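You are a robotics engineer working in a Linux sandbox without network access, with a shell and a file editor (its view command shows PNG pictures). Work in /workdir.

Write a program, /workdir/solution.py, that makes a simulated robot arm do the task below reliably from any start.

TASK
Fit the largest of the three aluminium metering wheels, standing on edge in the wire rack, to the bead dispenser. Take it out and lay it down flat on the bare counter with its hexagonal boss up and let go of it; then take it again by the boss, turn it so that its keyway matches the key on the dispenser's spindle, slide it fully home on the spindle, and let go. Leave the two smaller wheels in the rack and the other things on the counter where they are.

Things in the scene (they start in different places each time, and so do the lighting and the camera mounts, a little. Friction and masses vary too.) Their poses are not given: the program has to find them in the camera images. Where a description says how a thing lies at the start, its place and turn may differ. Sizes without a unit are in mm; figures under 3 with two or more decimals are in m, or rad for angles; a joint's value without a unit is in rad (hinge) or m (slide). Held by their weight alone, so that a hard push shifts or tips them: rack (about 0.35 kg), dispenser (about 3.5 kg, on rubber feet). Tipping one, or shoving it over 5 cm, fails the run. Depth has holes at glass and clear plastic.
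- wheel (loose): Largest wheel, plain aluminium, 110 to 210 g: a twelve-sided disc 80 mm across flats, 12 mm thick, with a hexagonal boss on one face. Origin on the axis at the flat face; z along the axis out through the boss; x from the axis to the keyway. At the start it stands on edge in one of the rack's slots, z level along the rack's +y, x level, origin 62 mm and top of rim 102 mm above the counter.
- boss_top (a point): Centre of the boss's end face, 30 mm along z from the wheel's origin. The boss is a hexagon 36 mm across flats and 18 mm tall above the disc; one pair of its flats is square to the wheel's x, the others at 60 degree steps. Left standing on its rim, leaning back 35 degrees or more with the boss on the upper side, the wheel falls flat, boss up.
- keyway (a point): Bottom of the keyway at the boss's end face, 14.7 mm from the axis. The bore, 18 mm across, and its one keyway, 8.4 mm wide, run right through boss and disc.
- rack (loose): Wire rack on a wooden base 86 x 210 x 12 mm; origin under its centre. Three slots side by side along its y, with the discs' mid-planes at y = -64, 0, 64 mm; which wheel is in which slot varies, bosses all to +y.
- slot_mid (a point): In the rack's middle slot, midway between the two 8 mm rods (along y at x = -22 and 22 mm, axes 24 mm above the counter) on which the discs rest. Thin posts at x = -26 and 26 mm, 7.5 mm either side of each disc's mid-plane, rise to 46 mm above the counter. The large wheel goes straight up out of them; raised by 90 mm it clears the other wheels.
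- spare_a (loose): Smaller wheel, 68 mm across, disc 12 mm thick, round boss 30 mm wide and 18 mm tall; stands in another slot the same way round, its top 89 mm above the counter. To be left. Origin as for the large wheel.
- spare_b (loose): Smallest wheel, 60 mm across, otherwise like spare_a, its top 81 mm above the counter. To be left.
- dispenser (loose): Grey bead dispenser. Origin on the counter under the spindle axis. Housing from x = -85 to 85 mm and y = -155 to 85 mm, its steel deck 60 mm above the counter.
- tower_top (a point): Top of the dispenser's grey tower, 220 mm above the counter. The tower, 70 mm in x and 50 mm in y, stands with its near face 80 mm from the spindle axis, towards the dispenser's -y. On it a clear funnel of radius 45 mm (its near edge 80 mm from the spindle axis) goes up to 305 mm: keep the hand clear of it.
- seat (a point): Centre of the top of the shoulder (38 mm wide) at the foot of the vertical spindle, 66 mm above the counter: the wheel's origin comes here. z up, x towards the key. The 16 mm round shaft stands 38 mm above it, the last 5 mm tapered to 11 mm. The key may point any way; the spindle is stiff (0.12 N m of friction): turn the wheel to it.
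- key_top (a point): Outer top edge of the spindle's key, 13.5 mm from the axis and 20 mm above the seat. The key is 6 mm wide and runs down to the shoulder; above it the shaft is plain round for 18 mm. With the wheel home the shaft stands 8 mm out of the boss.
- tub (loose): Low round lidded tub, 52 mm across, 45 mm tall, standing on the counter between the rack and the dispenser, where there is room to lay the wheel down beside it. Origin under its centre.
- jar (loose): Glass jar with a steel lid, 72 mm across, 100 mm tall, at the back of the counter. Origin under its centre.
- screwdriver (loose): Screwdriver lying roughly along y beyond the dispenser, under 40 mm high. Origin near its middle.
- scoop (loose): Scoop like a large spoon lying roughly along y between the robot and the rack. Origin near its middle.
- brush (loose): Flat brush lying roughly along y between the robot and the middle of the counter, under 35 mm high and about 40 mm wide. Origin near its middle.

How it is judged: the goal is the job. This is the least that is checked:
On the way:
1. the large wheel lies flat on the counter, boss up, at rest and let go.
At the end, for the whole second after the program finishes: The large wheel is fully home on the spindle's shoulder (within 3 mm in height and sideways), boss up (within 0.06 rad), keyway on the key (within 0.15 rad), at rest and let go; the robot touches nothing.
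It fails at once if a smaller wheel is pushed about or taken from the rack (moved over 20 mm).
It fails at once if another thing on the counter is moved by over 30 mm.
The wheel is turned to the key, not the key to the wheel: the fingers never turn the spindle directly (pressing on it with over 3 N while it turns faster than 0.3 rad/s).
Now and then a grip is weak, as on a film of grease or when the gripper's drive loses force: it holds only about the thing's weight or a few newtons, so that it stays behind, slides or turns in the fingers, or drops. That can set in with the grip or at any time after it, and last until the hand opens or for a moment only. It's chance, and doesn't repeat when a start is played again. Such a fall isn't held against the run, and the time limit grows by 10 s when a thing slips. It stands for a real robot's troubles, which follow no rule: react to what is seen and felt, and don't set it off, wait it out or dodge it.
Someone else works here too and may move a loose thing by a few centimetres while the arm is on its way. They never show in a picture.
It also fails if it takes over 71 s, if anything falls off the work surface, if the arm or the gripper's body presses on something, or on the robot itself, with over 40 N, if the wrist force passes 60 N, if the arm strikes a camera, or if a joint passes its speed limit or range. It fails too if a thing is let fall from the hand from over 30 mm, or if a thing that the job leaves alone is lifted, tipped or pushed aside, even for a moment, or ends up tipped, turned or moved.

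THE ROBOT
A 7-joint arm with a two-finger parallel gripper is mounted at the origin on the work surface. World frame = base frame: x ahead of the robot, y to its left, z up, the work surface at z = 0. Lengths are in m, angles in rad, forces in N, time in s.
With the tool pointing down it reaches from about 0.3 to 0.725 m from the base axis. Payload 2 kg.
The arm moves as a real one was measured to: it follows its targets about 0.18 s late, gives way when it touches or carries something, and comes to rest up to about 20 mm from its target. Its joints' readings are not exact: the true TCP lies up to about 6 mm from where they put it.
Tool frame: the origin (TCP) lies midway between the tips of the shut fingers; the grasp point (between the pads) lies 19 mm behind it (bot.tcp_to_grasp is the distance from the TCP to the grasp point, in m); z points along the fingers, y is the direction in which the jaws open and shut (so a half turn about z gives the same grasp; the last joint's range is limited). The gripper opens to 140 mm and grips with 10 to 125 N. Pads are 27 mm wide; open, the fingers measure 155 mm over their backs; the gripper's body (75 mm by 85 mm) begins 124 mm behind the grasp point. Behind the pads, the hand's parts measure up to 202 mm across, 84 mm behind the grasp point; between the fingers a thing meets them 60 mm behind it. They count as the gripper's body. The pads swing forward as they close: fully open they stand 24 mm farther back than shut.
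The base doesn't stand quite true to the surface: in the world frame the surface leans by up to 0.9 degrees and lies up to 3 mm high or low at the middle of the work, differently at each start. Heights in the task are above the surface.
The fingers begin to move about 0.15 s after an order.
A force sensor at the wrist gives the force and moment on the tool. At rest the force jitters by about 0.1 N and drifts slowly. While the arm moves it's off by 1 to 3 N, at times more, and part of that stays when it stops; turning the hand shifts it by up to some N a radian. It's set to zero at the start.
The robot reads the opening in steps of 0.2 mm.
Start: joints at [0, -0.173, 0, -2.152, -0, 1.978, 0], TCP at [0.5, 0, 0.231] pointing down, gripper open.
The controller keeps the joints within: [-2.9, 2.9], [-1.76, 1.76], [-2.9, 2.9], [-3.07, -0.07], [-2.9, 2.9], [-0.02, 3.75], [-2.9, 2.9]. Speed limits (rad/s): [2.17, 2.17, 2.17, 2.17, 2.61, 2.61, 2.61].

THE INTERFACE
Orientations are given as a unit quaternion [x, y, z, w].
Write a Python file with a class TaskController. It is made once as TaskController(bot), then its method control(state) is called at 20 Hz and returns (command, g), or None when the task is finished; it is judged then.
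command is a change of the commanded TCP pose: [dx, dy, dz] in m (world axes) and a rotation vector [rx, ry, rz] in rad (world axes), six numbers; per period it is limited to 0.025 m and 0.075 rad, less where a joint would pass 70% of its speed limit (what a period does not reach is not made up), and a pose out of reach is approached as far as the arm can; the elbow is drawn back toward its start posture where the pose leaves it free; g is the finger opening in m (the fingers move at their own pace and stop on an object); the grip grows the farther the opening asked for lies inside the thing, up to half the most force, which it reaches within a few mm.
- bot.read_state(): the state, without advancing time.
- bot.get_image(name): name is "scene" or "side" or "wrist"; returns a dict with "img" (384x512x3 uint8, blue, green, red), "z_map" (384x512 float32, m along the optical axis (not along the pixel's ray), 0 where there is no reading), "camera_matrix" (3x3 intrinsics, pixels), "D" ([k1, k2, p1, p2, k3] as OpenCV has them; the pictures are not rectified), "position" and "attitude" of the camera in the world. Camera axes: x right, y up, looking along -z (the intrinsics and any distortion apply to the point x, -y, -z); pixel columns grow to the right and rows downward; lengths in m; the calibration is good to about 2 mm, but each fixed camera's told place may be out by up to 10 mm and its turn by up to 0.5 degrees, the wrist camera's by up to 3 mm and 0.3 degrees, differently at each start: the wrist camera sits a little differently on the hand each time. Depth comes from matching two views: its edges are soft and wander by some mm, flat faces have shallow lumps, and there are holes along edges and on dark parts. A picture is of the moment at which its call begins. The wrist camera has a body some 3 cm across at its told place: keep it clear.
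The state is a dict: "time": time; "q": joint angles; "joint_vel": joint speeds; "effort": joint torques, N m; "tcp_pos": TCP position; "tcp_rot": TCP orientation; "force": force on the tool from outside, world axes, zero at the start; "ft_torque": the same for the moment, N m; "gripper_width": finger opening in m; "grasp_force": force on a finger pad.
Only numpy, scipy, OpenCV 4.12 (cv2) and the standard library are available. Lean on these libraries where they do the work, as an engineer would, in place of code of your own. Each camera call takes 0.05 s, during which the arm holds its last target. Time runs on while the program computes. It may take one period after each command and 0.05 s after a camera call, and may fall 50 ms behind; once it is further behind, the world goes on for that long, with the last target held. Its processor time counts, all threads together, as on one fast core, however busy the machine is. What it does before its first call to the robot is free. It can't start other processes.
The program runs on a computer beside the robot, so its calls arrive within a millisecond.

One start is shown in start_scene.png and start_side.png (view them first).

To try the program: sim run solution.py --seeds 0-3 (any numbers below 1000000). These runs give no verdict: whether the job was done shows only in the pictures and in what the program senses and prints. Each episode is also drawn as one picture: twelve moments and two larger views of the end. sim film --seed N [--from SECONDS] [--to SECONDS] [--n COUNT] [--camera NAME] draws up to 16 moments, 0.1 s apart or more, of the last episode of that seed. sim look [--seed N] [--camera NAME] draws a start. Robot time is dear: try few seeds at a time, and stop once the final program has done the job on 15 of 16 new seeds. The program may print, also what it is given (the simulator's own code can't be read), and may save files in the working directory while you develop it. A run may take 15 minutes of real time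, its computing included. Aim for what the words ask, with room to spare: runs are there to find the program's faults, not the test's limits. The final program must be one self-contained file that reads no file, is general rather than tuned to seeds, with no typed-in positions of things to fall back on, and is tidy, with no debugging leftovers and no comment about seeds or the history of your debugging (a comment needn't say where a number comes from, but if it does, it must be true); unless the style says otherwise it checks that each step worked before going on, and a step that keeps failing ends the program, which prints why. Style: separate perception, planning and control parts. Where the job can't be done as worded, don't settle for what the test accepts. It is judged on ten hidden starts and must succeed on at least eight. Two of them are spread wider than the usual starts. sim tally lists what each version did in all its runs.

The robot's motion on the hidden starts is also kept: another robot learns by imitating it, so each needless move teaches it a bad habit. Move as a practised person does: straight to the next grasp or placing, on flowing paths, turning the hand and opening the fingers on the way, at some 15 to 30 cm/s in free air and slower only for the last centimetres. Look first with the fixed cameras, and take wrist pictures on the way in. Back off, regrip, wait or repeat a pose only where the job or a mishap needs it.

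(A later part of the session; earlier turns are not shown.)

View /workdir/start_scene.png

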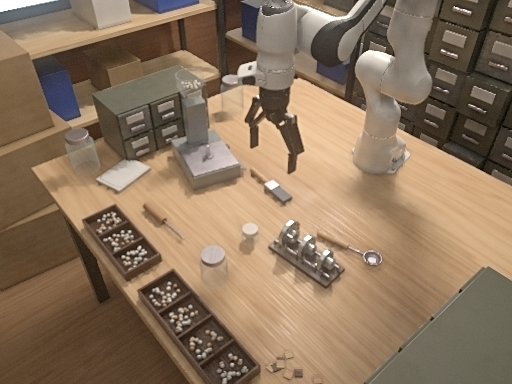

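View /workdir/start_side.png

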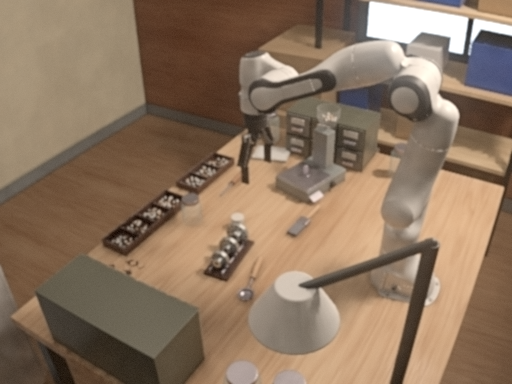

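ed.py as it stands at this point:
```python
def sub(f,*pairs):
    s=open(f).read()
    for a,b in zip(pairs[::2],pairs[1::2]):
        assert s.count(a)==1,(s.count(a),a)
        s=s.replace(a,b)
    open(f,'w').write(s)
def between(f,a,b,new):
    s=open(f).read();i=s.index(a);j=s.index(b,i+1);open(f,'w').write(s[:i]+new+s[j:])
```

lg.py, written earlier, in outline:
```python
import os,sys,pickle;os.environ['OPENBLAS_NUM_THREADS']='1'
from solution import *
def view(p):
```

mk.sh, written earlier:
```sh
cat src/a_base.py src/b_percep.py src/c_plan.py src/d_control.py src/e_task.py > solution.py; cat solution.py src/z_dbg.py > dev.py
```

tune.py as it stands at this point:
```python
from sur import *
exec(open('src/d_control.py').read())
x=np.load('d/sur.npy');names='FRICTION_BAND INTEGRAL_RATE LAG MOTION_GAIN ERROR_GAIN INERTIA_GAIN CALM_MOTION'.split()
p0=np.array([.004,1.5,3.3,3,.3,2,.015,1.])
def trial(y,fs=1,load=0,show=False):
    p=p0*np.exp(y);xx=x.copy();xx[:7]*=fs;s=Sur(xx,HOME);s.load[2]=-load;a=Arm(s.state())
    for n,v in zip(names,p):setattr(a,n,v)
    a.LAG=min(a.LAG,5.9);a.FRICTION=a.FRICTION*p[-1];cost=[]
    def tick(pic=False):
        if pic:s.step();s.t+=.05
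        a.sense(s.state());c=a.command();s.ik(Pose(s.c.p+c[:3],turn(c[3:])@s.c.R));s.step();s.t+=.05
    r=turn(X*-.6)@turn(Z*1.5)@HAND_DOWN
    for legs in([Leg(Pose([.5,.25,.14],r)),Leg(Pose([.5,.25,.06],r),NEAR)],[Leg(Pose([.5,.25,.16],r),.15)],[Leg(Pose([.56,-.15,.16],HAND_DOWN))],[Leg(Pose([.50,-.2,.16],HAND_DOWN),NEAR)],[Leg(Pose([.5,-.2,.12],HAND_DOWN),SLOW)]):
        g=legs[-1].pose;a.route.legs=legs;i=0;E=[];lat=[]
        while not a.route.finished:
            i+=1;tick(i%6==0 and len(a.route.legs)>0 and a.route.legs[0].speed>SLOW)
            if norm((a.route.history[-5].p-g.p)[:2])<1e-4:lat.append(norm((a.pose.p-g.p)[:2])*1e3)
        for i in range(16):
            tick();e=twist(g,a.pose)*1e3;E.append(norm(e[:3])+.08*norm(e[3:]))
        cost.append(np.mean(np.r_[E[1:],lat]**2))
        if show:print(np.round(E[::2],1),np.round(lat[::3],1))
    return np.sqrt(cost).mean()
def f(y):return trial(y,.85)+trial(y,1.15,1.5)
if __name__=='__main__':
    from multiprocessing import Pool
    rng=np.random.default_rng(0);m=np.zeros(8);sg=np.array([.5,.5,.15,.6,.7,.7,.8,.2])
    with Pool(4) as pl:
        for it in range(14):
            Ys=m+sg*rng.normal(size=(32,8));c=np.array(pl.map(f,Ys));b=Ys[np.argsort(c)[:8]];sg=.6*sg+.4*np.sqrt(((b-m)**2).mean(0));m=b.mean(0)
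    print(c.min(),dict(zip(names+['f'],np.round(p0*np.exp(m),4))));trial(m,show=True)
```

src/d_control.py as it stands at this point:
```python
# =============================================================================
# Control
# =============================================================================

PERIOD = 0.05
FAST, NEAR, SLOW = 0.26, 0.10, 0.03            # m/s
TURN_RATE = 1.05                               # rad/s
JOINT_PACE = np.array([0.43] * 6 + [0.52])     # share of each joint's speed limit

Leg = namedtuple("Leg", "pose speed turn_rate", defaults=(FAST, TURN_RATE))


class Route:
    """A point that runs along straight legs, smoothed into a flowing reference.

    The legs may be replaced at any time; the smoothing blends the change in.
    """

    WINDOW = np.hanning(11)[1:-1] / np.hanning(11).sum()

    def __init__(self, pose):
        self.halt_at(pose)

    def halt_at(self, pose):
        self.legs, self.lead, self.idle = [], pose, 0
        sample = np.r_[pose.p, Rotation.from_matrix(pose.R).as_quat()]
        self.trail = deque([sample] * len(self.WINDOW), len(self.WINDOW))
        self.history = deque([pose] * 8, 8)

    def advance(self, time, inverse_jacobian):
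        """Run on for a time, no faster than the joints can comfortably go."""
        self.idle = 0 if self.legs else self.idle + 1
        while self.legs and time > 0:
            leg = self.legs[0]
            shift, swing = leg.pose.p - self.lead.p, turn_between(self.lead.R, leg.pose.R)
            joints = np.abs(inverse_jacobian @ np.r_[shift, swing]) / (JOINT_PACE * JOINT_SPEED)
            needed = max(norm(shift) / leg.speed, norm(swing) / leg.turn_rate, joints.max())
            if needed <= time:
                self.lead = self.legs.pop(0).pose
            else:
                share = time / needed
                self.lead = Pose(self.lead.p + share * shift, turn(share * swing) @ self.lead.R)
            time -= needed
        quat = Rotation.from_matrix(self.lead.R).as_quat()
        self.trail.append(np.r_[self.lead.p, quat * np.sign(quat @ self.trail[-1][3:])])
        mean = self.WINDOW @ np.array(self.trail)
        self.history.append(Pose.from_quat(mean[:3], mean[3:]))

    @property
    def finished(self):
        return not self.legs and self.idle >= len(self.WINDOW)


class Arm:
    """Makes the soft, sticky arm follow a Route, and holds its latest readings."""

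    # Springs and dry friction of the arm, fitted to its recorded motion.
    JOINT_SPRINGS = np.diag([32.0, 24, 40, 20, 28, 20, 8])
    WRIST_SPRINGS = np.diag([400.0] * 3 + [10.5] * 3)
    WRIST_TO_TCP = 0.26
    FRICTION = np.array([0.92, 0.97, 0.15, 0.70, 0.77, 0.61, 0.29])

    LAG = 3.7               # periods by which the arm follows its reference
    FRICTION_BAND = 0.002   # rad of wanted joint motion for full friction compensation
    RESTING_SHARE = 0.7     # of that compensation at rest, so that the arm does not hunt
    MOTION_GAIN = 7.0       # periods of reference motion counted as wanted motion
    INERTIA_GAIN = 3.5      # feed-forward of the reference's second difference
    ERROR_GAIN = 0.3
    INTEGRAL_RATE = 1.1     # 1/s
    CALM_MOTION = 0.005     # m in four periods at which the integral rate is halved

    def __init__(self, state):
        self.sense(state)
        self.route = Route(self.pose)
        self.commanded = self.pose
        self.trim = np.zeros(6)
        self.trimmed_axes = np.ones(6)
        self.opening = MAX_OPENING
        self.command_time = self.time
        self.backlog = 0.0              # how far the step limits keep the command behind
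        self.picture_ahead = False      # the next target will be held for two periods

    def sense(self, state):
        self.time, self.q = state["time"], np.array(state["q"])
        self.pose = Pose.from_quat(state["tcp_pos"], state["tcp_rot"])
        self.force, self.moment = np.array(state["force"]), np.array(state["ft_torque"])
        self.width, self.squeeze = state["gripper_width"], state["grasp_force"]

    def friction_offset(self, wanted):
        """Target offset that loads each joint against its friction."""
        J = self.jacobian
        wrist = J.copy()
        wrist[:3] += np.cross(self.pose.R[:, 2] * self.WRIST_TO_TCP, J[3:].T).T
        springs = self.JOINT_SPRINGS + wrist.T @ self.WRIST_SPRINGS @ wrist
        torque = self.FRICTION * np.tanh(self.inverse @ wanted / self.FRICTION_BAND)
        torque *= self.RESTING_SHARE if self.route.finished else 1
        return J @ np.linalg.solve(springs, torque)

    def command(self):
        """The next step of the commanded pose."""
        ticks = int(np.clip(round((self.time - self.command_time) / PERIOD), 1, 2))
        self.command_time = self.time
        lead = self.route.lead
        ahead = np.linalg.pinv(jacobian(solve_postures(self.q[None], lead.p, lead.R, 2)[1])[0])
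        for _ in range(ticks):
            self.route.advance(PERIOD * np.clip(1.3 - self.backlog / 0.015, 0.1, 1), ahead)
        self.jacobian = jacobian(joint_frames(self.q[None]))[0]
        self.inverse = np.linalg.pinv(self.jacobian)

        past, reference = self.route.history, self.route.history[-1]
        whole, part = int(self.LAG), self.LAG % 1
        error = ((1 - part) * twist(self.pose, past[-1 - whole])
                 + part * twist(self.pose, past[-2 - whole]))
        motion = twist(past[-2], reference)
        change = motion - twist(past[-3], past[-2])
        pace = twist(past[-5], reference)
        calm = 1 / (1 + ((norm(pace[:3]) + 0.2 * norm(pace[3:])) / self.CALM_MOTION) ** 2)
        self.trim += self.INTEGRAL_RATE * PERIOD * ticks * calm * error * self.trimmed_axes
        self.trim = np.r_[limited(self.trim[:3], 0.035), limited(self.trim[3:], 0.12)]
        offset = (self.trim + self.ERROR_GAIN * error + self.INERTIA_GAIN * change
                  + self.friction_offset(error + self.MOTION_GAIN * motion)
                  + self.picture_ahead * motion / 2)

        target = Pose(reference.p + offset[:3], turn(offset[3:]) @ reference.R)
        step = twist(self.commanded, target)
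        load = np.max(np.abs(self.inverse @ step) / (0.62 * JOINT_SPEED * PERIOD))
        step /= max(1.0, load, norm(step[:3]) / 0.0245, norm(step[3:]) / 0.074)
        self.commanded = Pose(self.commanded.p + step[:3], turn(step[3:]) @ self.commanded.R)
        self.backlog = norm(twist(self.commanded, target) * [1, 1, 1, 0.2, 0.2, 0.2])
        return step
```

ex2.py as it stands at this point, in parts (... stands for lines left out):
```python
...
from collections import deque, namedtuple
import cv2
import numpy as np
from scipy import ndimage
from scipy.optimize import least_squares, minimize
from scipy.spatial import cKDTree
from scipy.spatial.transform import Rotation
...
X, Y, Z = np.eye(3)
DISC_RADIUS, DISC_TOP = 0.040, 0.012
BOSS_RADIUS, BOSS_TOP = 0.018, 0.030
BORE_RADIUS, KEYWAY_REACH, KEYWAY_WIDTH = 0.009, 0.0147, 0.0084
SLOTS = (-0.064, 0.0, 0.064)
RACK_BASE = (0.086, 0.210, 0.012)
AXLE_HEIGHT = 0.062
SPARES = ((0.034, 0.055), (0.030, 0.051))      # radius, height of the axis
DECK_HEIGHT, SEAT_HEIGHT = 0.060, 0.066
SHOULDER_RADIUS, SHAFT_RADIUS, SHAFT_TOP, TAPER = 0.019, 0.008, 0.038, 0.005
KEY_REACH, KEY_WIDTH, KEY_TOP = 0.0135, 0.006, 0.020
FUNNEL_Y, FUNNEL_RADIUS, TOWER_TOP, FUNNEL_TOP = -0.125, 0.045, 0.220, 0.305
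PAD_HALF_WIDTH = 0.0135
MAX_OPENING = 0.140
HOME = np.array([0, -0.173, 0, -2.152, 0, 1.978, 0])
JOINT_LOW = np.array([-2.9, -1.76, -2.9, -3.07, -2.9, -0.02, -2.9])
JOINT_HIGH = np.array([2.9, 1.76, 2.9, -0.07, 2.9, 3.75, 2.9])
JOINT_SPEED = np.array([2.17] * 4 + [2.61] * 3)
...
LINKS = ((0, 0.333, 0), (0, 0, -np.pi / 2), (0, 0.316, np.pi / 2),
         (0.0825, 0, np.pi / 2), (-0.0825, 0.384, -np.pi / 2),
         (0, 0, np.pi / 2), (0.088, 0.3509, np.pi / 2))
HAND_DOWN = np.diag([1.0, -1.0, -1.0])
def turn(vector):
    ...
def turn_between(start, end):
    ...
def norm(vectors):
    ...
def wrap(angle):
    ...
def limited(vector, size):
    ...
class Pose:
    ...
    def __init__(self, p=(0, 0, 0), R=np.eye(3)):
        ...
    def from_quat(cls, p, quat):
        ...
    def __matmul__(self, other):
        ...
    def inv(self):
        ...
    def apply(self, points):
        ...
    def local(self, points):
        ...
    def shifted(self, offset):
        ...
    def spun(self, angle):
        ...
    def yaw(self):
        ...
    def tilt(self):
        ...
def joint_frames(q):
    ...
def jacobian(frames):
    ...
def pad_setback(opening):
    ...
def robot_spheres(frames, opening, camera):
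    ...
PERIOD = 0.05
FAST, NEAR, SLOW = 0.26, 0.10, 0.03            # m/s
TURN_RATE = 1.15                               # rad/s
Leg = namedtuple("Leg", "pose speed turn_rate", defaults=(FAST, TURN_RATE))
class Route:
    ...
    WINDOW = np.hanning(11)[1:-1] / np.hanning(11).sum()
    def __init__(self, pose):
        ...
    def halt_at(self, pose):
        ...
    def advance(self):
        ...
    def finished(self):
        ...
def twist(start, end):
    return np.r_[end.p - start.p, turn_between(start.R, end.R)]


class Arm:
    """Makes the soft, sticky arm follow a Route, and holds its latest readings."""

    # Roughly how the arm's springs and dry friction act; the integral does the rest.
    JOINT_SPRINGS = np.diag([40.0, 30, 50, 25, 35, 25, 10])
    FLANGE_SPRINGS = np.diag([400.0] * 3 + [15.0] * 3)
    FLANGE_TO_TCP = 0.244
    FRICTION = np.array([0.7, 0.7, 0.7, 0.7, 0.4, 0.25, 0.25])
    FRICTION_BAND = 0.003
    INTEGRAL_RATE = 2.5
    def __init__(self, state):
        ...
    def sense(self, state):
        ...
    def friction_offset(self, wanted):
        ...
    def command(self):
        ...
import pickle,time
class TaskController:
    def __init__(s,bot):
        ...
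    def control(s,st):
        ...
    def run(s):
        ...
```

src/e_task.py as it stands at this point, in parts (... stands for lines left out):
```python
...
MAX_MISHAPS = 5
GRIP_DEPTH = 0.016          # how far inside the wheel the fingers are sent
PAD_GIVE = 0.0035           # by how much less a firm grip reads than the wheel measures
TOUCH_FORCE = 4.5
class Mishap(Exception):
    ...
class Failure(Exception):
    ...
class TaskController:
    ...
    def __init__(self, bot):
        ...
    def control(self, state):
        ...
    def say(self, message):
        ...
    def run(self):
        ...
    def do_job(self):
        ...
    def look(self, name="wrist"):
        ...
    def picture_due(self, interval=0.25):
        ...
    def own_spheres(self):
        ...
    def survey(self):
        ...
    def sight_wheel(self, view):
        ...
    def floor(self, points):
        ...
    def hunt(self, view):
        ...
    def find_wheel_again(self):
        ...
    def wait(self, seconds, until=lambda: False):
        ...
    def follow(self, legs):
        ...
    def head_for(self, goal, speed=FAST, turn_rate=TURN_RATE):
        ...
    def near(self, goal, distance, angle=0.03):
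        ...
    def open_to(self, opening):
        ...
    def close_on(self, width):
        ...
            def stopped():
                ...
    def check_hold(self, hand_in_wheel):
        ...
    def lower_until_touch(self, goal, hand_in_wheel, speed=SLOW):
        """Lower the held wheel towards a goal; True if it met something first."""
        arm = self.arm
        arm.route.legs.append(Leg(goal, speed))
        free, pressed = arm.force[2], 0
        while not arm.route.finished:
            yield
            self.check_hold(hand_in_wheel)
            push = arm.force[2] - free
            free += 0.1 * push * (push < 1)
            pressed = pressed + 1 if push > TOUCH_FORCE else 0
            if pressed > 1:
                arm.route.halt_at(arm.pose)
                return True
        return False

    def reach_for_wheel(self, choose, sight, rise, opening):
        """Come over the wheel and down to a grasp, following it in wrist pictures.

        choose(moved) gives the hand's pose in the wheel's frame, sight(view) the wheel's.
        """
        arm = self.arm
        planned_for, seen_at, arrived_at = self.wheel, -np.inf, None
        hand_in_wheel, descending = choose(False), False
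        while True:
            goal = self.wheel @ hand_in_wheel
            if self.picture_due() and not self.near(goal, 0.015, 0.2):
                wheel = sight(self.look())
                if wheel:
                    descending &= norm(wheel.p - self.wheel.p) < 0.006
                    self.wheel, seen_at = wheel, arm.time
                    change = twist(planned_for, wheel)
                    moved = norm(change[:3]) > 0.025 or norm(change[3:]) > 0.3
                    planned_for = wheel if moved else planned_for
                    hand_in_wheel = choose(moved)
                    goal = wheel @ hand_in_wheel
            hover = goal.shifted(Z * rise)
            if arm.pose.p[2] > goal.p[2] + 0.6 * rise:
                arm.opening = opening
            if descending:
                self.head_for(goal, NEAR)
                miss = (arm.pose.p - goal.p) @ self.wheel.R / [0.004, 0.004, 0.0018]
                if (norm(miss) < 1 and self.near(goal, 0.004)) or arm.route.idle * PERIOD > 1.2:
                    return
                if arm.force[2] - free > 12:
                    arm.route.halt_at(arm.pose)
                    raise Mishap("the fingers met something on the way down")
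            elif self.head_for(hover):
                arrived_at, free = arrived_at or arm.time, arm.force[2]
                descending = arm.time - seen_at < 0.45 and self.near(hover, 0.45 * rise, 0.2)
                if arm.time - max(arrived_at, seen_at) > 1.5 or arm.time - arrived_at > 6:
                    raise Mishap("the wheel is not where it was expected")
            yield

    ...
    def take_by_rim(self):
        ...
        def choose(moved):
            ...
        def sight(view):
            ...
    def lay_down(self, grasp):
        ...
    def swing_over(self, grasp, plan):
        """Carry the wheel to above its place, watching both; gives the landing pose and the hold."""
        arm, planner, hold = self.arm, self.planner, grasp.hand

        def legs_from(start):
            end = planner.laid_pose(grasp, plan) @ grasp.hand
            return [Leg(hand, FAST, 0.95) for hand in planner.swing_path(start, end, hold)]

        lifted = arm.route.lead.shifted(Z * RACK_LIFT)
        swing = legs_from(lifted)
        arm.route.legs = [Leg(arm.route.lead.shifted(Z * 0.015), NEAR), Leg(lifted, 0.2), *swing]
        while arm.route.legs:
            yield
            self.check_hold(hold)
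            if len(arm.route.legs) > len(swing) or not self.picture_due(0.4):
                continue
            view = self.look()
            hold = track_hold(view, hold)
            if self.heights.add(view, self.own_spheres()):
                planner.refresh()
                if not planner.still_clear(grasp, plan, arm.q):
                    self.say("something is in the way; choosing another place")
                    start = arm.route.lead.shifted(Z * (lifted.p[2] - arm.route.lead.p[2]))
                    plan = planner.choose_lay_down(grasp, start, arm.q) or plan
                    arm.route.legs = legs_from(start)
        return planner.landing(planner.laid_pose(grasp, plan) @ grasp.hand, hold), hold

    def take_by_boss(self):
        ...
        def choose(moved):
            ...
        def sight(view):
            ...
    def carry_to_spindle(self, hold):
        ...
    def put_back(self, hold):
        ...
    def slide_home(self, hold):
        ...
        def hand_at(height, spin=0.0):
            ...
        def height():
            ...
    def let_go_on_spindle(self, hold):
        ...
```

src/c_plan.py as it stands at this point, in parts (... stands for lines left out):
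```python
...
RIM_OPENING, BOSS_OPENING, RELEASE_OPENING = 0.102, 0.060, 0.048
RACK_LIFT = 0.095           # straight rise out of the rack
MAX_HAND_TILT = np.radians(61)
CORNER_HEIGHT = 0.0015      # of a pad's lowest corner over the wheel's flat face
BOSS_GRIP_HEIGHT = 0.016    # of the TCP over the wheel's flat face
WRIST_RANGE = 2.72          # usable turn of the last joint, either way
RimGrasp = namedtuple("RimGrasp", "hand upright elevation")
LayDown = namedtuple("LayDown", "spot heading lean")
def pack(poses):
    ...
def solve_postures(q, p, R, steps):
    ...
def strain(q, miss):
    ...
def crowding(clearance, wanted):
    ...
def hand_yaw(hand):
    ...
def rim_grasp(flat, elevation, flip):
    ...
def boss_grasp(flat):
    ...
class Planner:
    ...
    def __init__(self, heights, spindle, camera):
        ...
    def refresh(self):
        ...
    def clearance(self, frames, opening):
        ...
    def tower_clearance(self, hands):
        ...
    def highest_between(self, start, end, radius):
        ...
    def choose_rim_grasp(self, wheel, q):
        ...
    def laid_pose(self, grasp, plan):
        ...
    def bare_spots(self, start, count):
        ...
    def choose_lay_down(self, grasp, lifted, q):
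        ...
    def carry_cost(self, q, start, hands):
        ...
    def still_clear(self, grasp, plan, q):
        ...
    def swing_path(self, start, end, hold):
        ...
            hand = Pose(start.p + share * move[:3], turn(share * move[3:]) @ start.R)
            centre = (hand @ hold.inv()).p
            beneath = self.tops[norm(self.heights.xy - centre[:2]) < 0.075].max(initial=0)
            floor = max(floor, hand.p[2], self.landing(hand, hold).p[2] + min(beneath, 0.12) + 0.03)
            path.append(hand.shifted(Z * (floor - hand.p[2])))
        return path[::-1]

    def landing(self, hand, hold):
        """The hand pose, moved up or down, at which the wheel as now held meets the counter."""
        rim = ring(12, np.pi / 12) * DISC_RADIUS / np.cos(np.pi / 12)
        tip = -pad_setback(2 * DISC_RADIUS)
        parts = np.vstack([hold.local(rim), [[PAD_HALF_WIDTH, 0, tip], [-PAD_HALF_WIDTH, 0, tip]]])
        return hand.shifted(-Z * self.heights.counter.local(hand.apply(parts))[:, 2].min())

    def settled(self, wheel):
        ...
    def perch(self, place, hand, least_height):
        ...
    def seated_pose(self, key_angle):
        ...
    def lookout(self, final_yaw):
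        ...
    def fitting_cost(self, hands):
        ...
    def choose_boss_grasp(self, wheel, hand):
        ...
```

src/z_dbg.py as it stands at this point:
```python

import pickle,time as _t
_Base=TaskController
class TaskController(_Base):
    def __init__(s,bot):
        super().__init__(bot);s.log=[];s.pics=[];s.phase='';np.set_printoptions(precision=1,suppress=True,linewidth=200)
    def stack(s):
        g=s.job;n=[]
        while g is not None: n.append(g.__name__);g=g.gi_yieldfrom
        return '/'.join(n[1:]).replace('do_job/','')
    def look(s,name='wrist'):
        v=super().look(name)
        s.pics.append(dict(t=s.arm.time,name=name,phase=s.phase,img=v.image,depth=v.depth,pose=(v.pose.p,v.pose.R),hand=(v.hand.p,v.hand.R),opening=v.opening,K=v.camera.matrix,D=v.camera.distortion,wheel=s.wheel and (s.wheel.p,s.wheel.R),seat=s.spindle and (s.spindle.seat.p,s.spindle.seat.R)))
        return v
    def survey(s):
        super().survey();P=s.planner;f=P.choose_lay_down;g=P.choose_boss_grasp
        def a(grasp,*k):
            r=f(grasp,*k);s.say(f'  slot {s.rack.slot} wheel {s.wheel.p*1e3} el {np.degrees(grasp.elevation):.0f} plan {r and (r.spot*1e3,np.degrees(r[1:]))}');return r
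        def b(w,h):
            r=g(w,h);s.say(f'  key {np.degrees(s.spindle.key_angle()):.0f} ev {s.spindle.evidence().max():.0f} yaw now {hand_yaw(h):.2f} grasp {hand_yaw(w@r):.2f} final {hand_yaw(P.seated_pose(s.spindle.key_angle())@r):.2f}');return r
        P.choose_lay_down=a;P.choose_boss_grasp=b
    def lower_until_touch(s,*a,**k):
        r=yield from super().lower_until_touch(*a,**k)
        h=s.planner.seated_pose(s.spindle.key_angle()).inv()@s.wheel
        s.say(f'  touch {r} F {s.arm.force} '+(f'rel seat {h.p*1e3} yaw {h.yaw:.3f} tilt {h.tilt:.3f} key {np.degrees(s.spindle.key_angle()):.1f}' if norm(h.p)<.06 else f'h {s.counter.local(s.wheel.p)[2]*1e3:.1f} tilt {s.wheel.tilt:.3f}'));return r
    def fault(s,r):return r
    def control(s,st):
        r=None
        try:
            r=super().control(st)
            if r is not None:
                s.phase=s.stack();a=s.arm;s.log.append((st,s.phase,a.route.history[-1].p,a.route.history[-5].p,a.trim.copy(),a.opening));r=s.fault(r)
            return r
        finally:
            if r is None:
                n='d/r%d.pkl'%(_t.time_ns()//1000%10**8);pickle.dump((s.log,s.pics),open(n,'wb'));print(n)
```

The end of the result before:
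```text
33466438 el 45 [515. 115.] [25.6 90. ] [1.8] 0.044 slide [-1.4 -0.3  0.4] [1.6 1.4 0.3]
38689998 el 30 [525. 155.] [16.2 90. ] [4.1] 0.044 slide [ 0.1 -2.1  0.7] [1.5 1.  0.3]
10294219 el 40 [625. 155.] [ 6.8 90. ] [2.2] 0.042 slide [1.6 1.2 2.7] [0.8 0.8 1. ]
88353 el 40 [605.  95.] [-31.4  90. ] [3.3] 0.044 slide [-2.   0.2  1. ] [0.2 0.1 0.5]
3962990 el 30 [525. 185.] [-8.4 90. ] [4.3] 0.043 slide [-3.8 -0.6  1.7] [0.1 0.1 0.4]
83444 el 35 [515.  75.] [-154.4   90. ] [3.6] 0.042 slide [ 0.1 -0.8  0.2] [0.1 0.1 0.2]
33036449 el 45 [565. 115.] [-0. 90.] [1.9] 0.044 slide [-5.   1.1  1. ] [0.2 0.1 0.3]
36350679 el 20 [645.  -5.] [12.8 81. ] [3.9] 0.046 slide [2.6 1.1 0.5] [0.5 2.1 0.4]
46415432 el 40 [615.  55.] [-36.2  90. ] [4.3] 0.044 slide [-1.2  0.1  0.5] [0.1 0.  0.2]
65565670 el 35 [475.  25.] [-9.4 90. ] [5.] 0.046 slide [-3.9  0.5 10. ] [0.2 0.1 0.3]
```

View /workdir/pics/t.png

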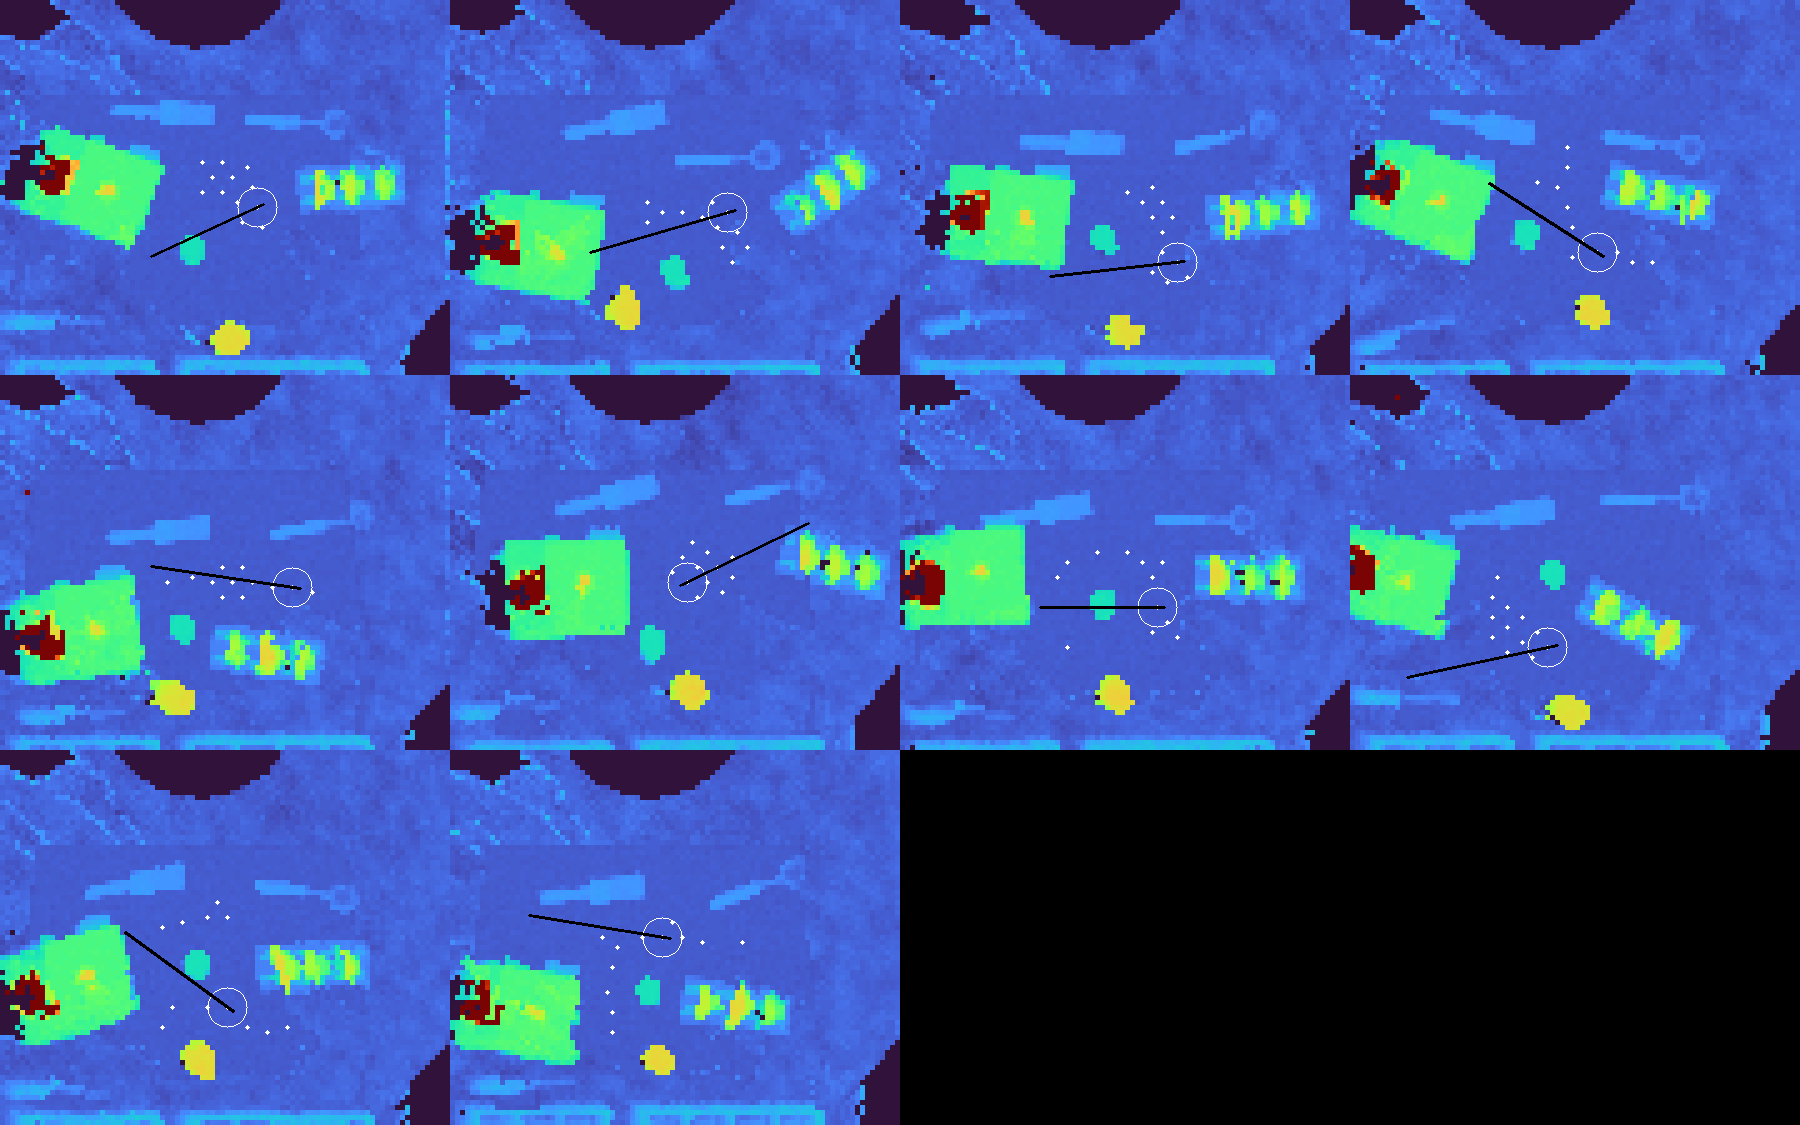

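```bash
cd /workdir; python3 - <<'E'
from ed import *
sub('src/d_control.py','''        self.width, self.squeeze = state["gripper_width"], state["grasp_force"]
''','''        self.width, self.squeeze = state["gripper_width"], state["grasp_force"]
        self.joint_speed = np.array(state["joint_vel"])

    @property
    def speed(self):
        return norm(self.jacobian[:3] @ self.joint_speed)

    def rest(self):
        """Stop here and let friction hold the arm still until the route has legs again."""
        self.route.halt_at(self.pose)
        self.resting = True
''','''self.force, self.moment = np.array(state["force"]), np.array(state["ft_torque"])''','''self.force = np.array(state["force"])''','''        self.backlog = 0.0 ''','''        self.jacobian = jacobian(joint_frames(self.q[None]))[0]
        self.resting = False
        self.backlog = 0.0 ''','''        motion = twist(past[-2], reference)
''','''        error *= not self.resting
        motion = twist(past[-2], reference)
''','''        lead = self.route.lead
''','''        self.resting &= not self.route.legs
        lead = self.route.lead
''','FRICTION_BAND = 0.002','FRICTION_BAND = 0.003')
s=open('src/e_task.py').read().replace('arm.route.halt_at(arm.pose)','arm.rest()');open('src/e_task.py','w').write(s)
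sub('src/e_task.py','''                if (norm(miss) < 1 and self.near(goal, 0.004)) or arm.route.idle * PERIOD > 1.2:
''','''                settled = norm(miss) < 1 and self.near(goal, 0.004) and arm.speed < 0.02
                if settled or arm.route.idle * PERIOD > 1.2:
                    arm.rest()
''','''            end = planner.laid_pose(grasp, plan) @ grasp.hand
''','''            end = planner.laying_hand(grasp, plan, hold)
''','planner.landing(planner.laid_pose(grasp, plan) @ grasp.hand, hold)','planner.laying_hand(grasp, plan, hold)')
sub('src/c_plan.py','    def landing(','''    def laying_hand(self, grasp, plan, hold):
        """The hand's pose at touchdown, making up as far as it may for a turn in the fingers."""
        laid = self.laid_pose(grasp, plan)
        planned = laid @ grasp.hand
        swing = turn_between(planned.R, (laid @ hold).R)
        least_tilt = max(planned.tilt - 0.1, np.pi - MAX_HAND_TILT - 0.03)
        for share in np.linspace(1, 0, 11):
            hand = Pose(planned.p, turn(share * swing) @ planned.R)
            if hand.tilt > least_tilt:
                break
        return self.landing(hand.shifted(laid.p - (hand @ hold.inv()).p), hold)

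    def landing(''')
sub('src/z_dbg.py','a.trim.copy(),a.opening)','a.trim.copy(),(a.time,a.commanded.p,a.commanded.R))',"    def fault(","""    def swing_over(s,g,p):
        r=yield from super().swing_over(g,p);d=r[1].inv()@g.hand;s.say(f'  slide {d.p*1e3} {d.tilt:.2f}');return r
    def fault(""","n='d/r%d.pkl'%(_t.time_ns()//1000%10**8)","n='d/r%d.pkl'%(_t.time_ns()//1000%10**8);m=max(s.log,key=lambda l:norm(l[0]['force']));print('maxF',round(m[0]['time'],2),m[0]['force'],m[1],end=' ')")
E
sh mk.sh; sim run dev.py --seeds 9-12 | grep -v drawn
```

```text
seed 9: ran (20.13 s, 0.48 s of it while the program computed)
  peaks (forces smoothed over 0.04 s; joint_speed as a share of its limit): {'wrist_N': 6.75, 'joint_speed': 0.59}; upsets: ['dispenser was moved 22 mm at 14.2 s']
  printed:
      4.5 s    slot 0.0 wheel [612.7 165.1  58.7] el 35 plan (array([475.,  25.]), array([-10.1,  90. ]))
      4.6 s  holding the wheel by its rim
      7.3 s    slide [0. 0. 0.] 0.00
      8.4 s    touch True F [-1.9 -0.7  2.5] h 2.4 tilt 0.011
      9.5 s    key 86 ev 288 yaw now 1.42 grasp 0.32 final 2.02
     12.3 s  holding the wheel by its boss
     17.7 s    touch True F [-1.3  0.4  3.6] rel seat [ 0.3 -1.1 -0.2] yaw 0.001 tilt 0.002 key 86.9
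     18.8 s  done: the wheel is home on the spindle
    maxF 12.22 [-0.5 -6.1 11.4] take_by_boss/close_on/wait d/r64214000.pkl
seed 10: ran (20.47 s, 0.47 s of it while the program computed)
  peaks (forces smoothed over 0.04 s; joint_speed as a share of its limit): {'wrist_N': 7.77, 'joint_speed': 0.57}
  printed:
      3.2 s    slot -0.064 wheel [590.9  70.9  63.7] el 30 plan (array([525., 205.]), array([-135.6,   90. ]))
      3.4 s  holding the wheel by its rim
      6.6 s    slide [0. 0. 0.] 0.00
      7.8 s    touch True F [-2.9 -0.7  5. ] h 1.1 tilt 0.005
      9.0 s    key -57 ev 2780 yaw now -0.80 grasp -0.82 final 0.58
     12.0 s  holding the wheel by its boss
     18.0 s    touch True F [-2.1 -0.7  5.8] rel seat [ 0.6  0.6 -0.3] yaw 0.001 tilt 0.005 key -52.9
     19.1 s  done: the wheel is home on the spindle
    maxF 7.47 [-4.9  0.7  9.4] lay_down/lower_until_touch/lower_until_touch d/r56322783.pkl
seed 11: ran (21.68 s, 0.48 s of it while the program computed)
  peaks (forces smoothed over 0.04 s; joint_speed as a share of its limit): {'wrist_N': 18.84, 'joint_speed': 0.58}
  printed:
      4.2 s    slot 0.064 wheel [453.6 274.1  56.1] el 35 plan (array([435.,  25.]), array([-30.9,  90. ]))
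      4.3 s  holding the wheel by its rim
      7.9 s    slide [0. 0. 0.] 0.00
      9.0 s    touch True F [-8.3 -6.5 13.1] h -1.3 tilt 0.015
     10.2 s    key -5 ev 1333 yaw now 1.02 grasp -0.02 final 0.44
     13.4 s  holding the wheel by its boss
     19.2 s    touch True F [-1.5 -0.3  4.6] rel seat [ 0.5 -0.2 -0.3] yaw 0.001 tilt 0.002 key 6.3
     20.3 s  done: the wheel is home on the spindle
    maxF 9.03 [-10.5  -8.2  16.7] lay_down/open_to/wait d/r68135017.pkl
seed 12: ran (20.22 s, 0.52 s of it while the program computed)
  peaks (forces smoothed over 0.04 s; joint_speed as a share of its limit): {'wrist_N': 8.42, 'joint_speed': 0.59}
  printed:
      3.3 s    slot 0.0 wheel [534.8 174.5  60.8] el 30 plan (array([475., -25.]), array([-163.5,   80. ]))
      3.4 s  holding the wheel by its rim
      6.5 s    slide [0. 0. 0.] 0.00
      7.7 s    touch True F [-1.2  0.7  4.7] h 7.1 tilt 0.161
      8.9 s    key 168 ev 5226 yaw now -1.29 grasp 0.72 final 0.31
     12.9 s  holding the wheel by its boss
     17.8 s    touch True F [-2.2 -0.   4.2] rel seat [-1.1  0.   0. ] yaw -0.000 tilt 0.005 key 159.9
     18.9 s  done: the wheel is home on the spindle
    maxF 17.85 [-2.3  0.4  6.4] let_go_on_spindle/open_to/wait d/r56584194.pkl
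4 run
```

```bash
cd /workdir; python3 lg.py 64214000 3.0 4.7 1 | cut -c1-95; python3 lg.py 64214000 11.3 12.4 1 | cut -c1-95; echo;python3 lg.py 68135017 7.6 9.3 1| cut -c1-95; python3 - <<'E'
from lg import *
np.set_printoptions(precision=2)
for l in load('68135017')[0][70:220:6]:print('%.1f'%l[0]['time'],l[0]['q'],(l[4]*1e3).round())
E
```

```text
3.02 [619. 173.  72.] y1.40 t0.61 v100 [ 3.7 -0.5  4.9] F [-0.3  0.5  0.1] w101.9 g0 by_rim/rea
3.12 [619. 174.  61.] y1.41 t0.62 v105 [ 3.9  0.5 -0.6] F [-0.2  1.1 -0.5] w101.9 g0 by_rim/rea
3.17 [619. 174.  57.] y1.41 t0.62 v98 [ 3.7  0.9 -0.6] F [-0.   1.1 -1.4] w101.9 g0 by_rim/reac
3.23 [618. 175.  52.] y1.41 t0.62 v87 [ 3.4  1.1 -0.5] F [ 0.1  0.4 -1. ] w101.9 g0 by_rim/reac
3.27 [617. 176.  48.] y1.41 t0.62 v97 [ 2.   2.2 -1.2] F [-0.3  1.8 -1.5] w101.9 g0 by_rim/reac
3.33 [615. 177.  44.] y1.40 t0.61 v83 [ 0.2  3.1 -2. ] F [-0.6  0.7 -0.9] w101.9 g0 by_rim/reac
3.38 [613. 177.  42.] y1.40 t0.61 v55 [-1.4  2.9 -2.4] F [-0.8  0.2 -0.6] w101.9 g0 by_rim/reac
3.42 [613. 176.  41.] y1.39 t0.61 v33 [-2.   1.9 -2.6] F [-0.6  0.7 -1.6] w101.9 g0 by_rim/reac
3.48 [613. 174.  41.] y1.39 t0.61 v43 [-1.3 -0.2 -2.1] F [-0.9 -0.5 -2.3] w101.9 g0 by_rim/reac
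3.52 [614. 172.  42.] y1.39 t0.62 v44 [-0.4 -2.1 -1.3] F [-0.1 -0.9 -0.7] w101.9 g0 by_rim/reac
3.58 [615. 171.  43.] y1.39 t0.62 v28 [ 0.3 -3.  -0.5] F [ 0.6 -0.  -1.2] w101.9 g0 by_rim/reac
3.62 [615. 171.  43.] y1.39 t0.62 v13 [ 0.5 -2.9  0.1] F [-0.2  0.5 -0.4] w101.9 g0 by_rim/reac
3.67 [615. 172.  44.] y1.40 t0.62 v18 [ 0.5 -2.1  0.5] F [-0.4  0.  -0.5] w101.9 g0 by_rim/reac
3.73 [615. 173.  44.] y1.40 t0.63 v23 [ 0.6 -1.   0.8] F [-1.  -0.2 -1. ] w101.9 g0 by_rim/reac
3.77 [615. 174.  44.] y1.40 t0.62 v28 [0.6 0.4 0.7] F [ 0.1 -0.1 -1. ] w101.9 g0 by_rim/reach_f
3.83 [614. 176.  43.] y1.40 t0.62 v38 [0.1 2.1 0. ] F [-0.5  0.8 -1.5] w101.9 g0 by_rim/reach_f
3.88 [614. 177.  42.] y1.40 t0.62 v32 [-0.6  3.3 -0.8] F [-0.1  0.3 -0.2] w101.9 g0 by_rim/reac
3.92 [613. 177.  42.] y1.40 t0.61 v15 [-1.1  3.4 -1.3] F [-0.5  0.5 -0.5] w101.9 g0 by_rim/reac
3.98 [613. 176.  42.] y1.40 t0.61 v21 [-1.1  2.3 -1.3] F [-0.5  0.4 -0.7] w101.9 g0 by_rim/reac
4.03 [614. 174.  42.] y1.40 t0.62 v46 [-0.2  0.2 -0.7] F [-0.2  1.1 -0.4] w101.9 g0 by_rim/reac
4.08 [615. 172.  43.] y1.40 t0.62 v48 [ 0.6 -1.9  0. ] F [ 0.3  0.5 -1. ] w101.9 g0 by_rim/reac
4.12 [616. 170.  44.] y1.39 t0.62 v36 [ 1.3 -3.4  0.7] F [ 0.2 -0.3 -0.8] w101.9 g0 by_rim/reac
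4.17 [616. 170.  44.] y1.40 t0.63 v19 [ 1.7 -4.1  1.3] F [-0.2 -0.  -0.5] w101.9 g0 by_rim/reac
4.22 [616. 170.  45.] y1.40 t0.63 v10 [ 1.8 -3.7  1.5] F [ 0.2 -0.1 -0.5] w101.9 g0 by_rim/reac
4.28 [616. 172.  44.] y1.40 t0.62 v39 [0. 0. 0.] F [-0.5  0.7 -1.1] w101.9 g0 lay_down
4.33 [615. 174.  43.] y1.40 t0.62 v56 [-1.   2.4 -1. ] F [-0.7  1.2 -0.1] w101.9 g0 lay_down
4.47 [614. 175.  43.] y1.40 t0.62 v4 [-1.2  2.9 -0.8] F [-0.   1.  -1.1] w92.0 g0 lay_down/clos
4.53 [615. 174.  44.] y1.39 t0.62 v24 [-0.7  1.9 -0.3] F [-0.4  2.5  2.5] w79.8 g4 lay_down/clo
4.58 [615. 173.  45.] y1.39 t0.62 v19 [-0.6  1.3  0.4] F [-0.1  1.3  0.4] w76.5 g65 /swing_over
4.62 [615. 173.  45.] y1.39 t0.62 v5 [-0.6  1.1  0.4] F [-1.1  0.6 -0.2] w76.5 g65 /swing_over/
4.67 [615. 173.  45.] y1.39 t0.62 v4 [-0.7  0.9  0.4] F [-1.   0.7 -0.9] w76.5 g65 /swing_over/
11.38 [480.  23.  58.] y0.35 t0.01 v56 [2.  0.1 0.2] F [ 0.6 -1.3 -0.2] w60.0 g0 y_boss/reach_f
11.43 [480.  23.  54.] y0.34 t0.01 v73 [ 1.7 -0.2  1.1] F [-0.1 -0.9 -0.3] w60.0 g0 y_boss/reac
11.47 [479.  23.  50.] y0.34 t0.01 v78 [ 1.4 -0.4  2.2] F [-0.2 -1.2  0.9] w60.0 g0 y_boss/reac
11.53 [479.  23.  46.] y0.34 t0.01 v84 [ 1.2 -0.6  3. ] F [-0.5 -1.5  0.9] w60.0 g0 y_boss/reac
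11.57 [479.  23.  41.] y0.34 t0.01 v91 [ 1.1 -0.8  8.4] F [-0.4 -1.7  0.8] w60.0 g0 y_boss/reac
11.68 [479.  23.  32.] y0.34 t0.01 v100 [ 0.9 -0.5  3.3] F [-1.6 -0.5 -1.6] w60.0 g0 y_boss/rea
11.72 [478.  23.  27.] y0.34 t0.01 v99 [ 0.5 -0.   3. ] F [-0.6 -0.1 -2.2] w60.0 g0 y_boss/reac
11.78 [478.  24.  22.] y0.34 t0.00 v87 [0.1 0.6 2.6] F [-0.8  0.  -1.2] w60.0 g0 y_boss/reach_f
11.82 [478.  25.  19.] y0.34 t0.00 v71 [-0.1  1.1  2.1] F [-0.7  0.2 -0.9] w60.0 g0 y_boss/reac
11.88 [478.  25.  16.] y0.34 t0.00 v56 [-0.2  1.4  1.4] F [-0.6 -0.4  0.1] w60.0 g0 y_boss/reac
11.93 [478.  25.  14.] y0.34 t0.00 v41 [-0.2  1.5  0.4] F [-0.3 -0.3 -0.8] w60.0 g0 y_boss/reac
11.97 [477.  25.  13.] y0.34 t0.00 v31 [-0.6  1.3 -0.6] F [-0.2 -0.3 -0.2] w60.0 g0 y_boss/reac
12.03 [477.  24.  12.] y0.34 t0.00 v21 [0. 0. 0.] F [ 0.3 -0.6 -0.2] w60.0 g0 _by_boss/close_on
12.07 [477.  24.  11.] y0.34 t0.01 v13 [-0.2 -0.4 -0.5] F [-0.1 -0.1 -0.8] w60.0 g0 _by_boss/cl
12.12 [477.  24.  11.] y0.34 t0.01 v7 [-0.1 -0.8 -0.5] F [-0.  -0.3 -0.2] w60.0 g0 _by_boss/clo
12.18 [477.  24.  11.] y0.34 t0.01 v2 [-0.1 -0.9 -0.5] F [ 0.1 -0.3 -0.5] w60.0 g0 _by_boss/clo
12.22 [477.  24.  11.] y0.34 t0.01 v1 [-0.1 -0.8 -0.5] F [-0.5 -6.1 11.4] w50.1 g8 _by_boss/clo
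12.28 [478.  23.  12.] y0.33 t0.00 v36 [ 1.2 -1.   0.7] F [2.2 0.1 1.1] w37.6 g1 _by_boss/close
12.32 [479.  23.  14.] y0.33 t0.00 v34 [ 2.3 -1.1  2. ] F [ 0.  -0.7 -0.6] w32.7 g63 carry_to_s
12.38 [479.  23.  13.] y0.34 t0.00 v5 [ 2.1 -1.   1.8] F [ 0.3  0.7 -1.7] w32.7 g63 carry_to_sp

7.62 [442.  69.  82.] y1.03 t0.74 v73 [-3.1  2.5  1.4] F [-1.1 -0.3 -1.4] w76.5 g65 /swing_over
7.72 [441.  64.  76.] y1.03 t0.77 v75 [-3.  -0.3 -1.4] F [ 0.1 -1.5 -2.4] w76.5 g65 /swing_over
7.78 [441.  62.  74.] y1.03 t0.78 v61 [-3.4  0.4 -1.2] F [ 0.2 -1.8 -0.6] w76.5 g65 /swing_over
7.83 [440.  61.  72.] y1.04 t0.80 v49 [-3.8  1.7 -0.7] F [ 0.8 -0.2 -0.9] w76.5 g65 /swing_over
7.88 [440.  59.  70.] y1.04 t0.82 v54 [-4.1  2.8 -0.4] F [-0.5 -0.4 -0.3] w76.5 g65 lay_down
7.92 [440.  57.  68.] y1.04 t0.84 v70 [-4.2  3.1 -0.4] F [-1.4 -0.1 -1.6] w76.5 g65 lay_down
7.97 [440.  53.  65.] y1.04 t0.85 v83 [-4.1  2.8 -0.6] F [-0.5  1.  -0.2] w76.5 g65 lay_down
8.03 [440.  50.  62.] y1.04 t0.87 v89 [-3.8  2.2 -0.9] F [-0.4 -1.4 -1.9] w76.5 g65 lay_down
8.07 [440.  46.  59.] y1.04 t0.89 v91 [-3.3  1.3 -1.1] F [-0.9 -1.3 -2.1] w76.5 g65 lay_down
8.12 [440.  43.  56.] y1.04 t0.90 v93 [-2.6  0.2 -1.4] F [ 0.3 -1.3 -2. ] w76.5 g65 lay_down
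8.18 [441.  40.  53.] y1.03 t0.91 v84 [-1.9 -0.6 -1.3] F [ 1.2 -1.5 -1.4] w76.5 g65 ouch/lower_
8.22 [442.  38.  49.] y1.03 t0.92 v87 [-1.3 -1.5 -0.9] F [ 0.2 -1.2 -0.6] w76.5 g65 ouch/lower_
8.28 [442.  36.  45.] y1.03 t0.93 v90 [-0.9 -2.4 -0.2] F [ 0.6 -2.9 -0.9] w76.5 g65 ouch/lower_
8.32 [442.  36.  41.] y1.03 t0.94 v91 [-0.6 -2.9  1.1] F [ 0.5 -1.8 -2.3] w76.5 g65 ouch/lower_
8.38 [442.  35.  36.] y1.03 t0.95 v89 [-0.5 -2.8  2.7] F [-1.2 -2.1 -1.9] w76.5 g65 ouch/lower_
8.43 [442.  36.  32.] y1.03 t0.95 v86 [-0.7 -2.2  4.3] F [-1.1 -0.3 -1.7] w76.5 g65 ouch/lower_
8.47 [442.  37.  28.] y1.03 t0.95 v85 [-0.9 -1.6  5.2] F [ 0.5 -0.6 -2.7] w76.5 g65 ouch/lower_
8.53 [442.  37.  24.] y1.03 t0.96 v83 [-1.  -1.1  5.1] F [-0.  -1.1 -3.1] w76.5 g65 ouch/lower_
8.57 [442.  38.  20.] y1.03 t0.95 v80 [-1.  -0.7  4.1] F [-0.4 -1.3 -2.5] w76.5 g65 ouch/lower_
8.62 [442.  38.  16.] y1.03 t0.95 v75 [-1.  -0.4  2.5] F [-0.5 -0.8 -1.3] w76.5 g65 ouch/lower_
8.68 [442.  38.  13.] y1.04 t0.95 v68 [-0.9 -0.   0.9] F [ 0.  -0.7 -1.7] w76.5 g65 ouch/lower_
8.72 [442.  39.  10.] y1.04 t0.95 v58 [-0.9  0.3 -0.5] F [-0.6 -0.1 -2.1] w76.5 g65 ouch/lower_
8.78 [442.  39.   7.] y1.04 t0.95 v48 [-0.7  0.6 -1.4] F [ 0.1 -0.4 -1.5] w76.5 g65 ouch/lower_
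8.82 [442.  39.   6.] y1.04 t0.95 v37 [-0.6  0.7 -1.7] F [ 0.  -0.9 -1.5] w76.5 g65 ouch/lower_
8.88 [442.  39.   4.] y1.04 t0.95 v30 [-0.4  0.7 -1.7] F [ 0.9 -1.  -1. ] w76.5 g65 ouch/lower_
8.93 [443.  39.   3.] y1.04 t0.95 v20 [-0.2  0.8 -1.1] F [-2.8 -3.7  4.6] w76.5 g68 ouch/lower_
8.97 [443.  39.   3.] y1.04 t0.95 v9 [0. 0. 0.] F [-8.3 -6.5 13.1] w76.5 g70 lay_down/open_to/w
9.03 [443.  39.   3.] y1.04 t0.96 v2 [ 0.1 -0.  -0. ] F [-10.5  -8.2  16.7] w76.5 g70 lay_down/
9.07 [443.  39.   3.] y1.03 t0.96 v3 [ 0.1 -0.   0.1] F [-9.6 -6.8 12.7] w76.5 g69 lay_down/ope
9.12 [443.  39.   3.] y1.03 t0.96 v6 [-0.2 -0.2  0.2] F [-4.5 -3.9  6.2] w76.5 g68 lay_down/ope
9.18 [442.  39.   3.] y1.03 t0.96 v3 [-0.3 -0.   0.3] F [-0.1 -1.   0.5] w86.6 g0 lay_down/open
9.22 [442.  39.   3.] y1.03 t0.96 v1 [-0.3 -0.   0.2] F [-0.2 -1.3  0.2] w98.9 g0 lay_down
9.28 [442.  39.   3.] y1.04 t0.96 v1 [-0.4 -0.   0.2] F [-0.2 -0.9  0.2] w101.9 g0 lay_down
4.5 [ 0.67  0.75  0.03 -1.38 -0.22  1.55 -0.28] [-1.  1.  1.  1.  4.  3.]
4.8 [ 0.68  0.73  0.01 -1.36 -0.22  1.52 -0.29] [-1.  1.  1.  1.  4.  3.]
5.2 [ 0.69  0.65 -0.01 -1.34 -0.2   1.44 -0.32] [-1.  1.  2.  1.  4.  3.]
5.5 [ 0.67  0.47 -0.03 -1.54 -0.17  1.58 -0.35] [-1.  1.  2.  1.  4.  3.]
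5.8 [ 0.62  0.27 -0.05 -1.81 -0.14  1.8  -0.41] [-1.  1.  2.  1.  4.  3.]
6.2 [ 0.56  0.01 -0.09 -2.15 -0.08  2.08 -0.53] [-1.  1.  2.  1.  4.  3.]
6.5 [ 0.5  -0.2  -0.19 -2.48  0.06  2.38 -0.76] [-1.  1.  2.  1.  4.  3.]
6.9 [ 0.51 -0.37 -0.43 -2.75  0.35  2.63 -1.22] [-1.  1.  2.  1.  4.  3.]
7.2 [ 0.65 -0.43 -0.69 -2.84  0.57  2.74 -1.58] [-1.  1.  2.  2.  3.  3.]
7.5 [ 0.81 -0.47 -1.01 -2.85  0.75  2.76 -1.92] [-1.  1.  2.  2.  3.  3.]
7.9 [ 0.97 -0.53 -1.32 -2.83  0.83  2.74 -2.17] [-1.  1.  2.  2.  3.  3.]
8.2 [ 1.09 -0.6  -1.6  -2.79  0.84  2.71 -2.35] [-1.  1.  2.  3.  3.  3.]
8.5 [ 1.22 -0.68 -1.79 -2.76  0.84  2.74 -2.45] [-1.  1.  2.  3.  3.  3.]
8.8 [ 1.3  -0.73 -1.88 -2.74  0.82  2.79 -2.47] [-1.  1.  1.  5.  2.  2.]
9.1 [ 1.31 -0.76 -1.9  -2.73  0.79  2.8  -2.48] [-1.  1.  1.  6.  2.  2.]
9.4 [ 1.31 -0.77 -1.9  -2.73  0.78  2.8  -2.46] [-1.  1.  1.  5.  2.  2.]
9.7 [ 1.24 -0.74 -1.81 -2.76  0.78  2.79 -2.4 ] [-1.  1.  1.  5.  2.  2.]
10.1 [ 1.12 -0.58 -1.54 -2.79  0.78  2.79 -2.21] [-1.  1.  1.  4.  2.  3.]
10.4 [ 0.94 -0.37 -1.18 -2.81  0.73  2.78 -1.93] [-1.  1.  1.  4.  2.  3.]
10.8 [ 0.65 -0.29 -0.78 -2.83  0.57  2.79 -1.48] [-1.  1.  1.  4.  2.  2.]
11.2 [ 0.42 -0.27 -0.49 -2.84  0.38  2.8  -1.02] [-1.  1.  1.  4.  3.  2.]
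11.5 [ 0.27 -0.25 -0.3  -2.79  0.21  2.71 -0.61] [-1.  1.  1.  4.  3.  2.]
11.9 [ 0.18 -0.21 -0.16 -2.7   0.06  2.58 -0.2 ] [-1.  1.  1.  3.  3.  1.]
12.2 [ 0.14 -0.16 -0.09 -2.6  -0.02  2.47  0.07] [-1.  1.  1.  3.  4. -2.]
12.6 [ 0.13 -0.11 -0.08 -2.62 -0.01  2.54  0.09] [-1.  1.  1.  3.  4. -2.]
```

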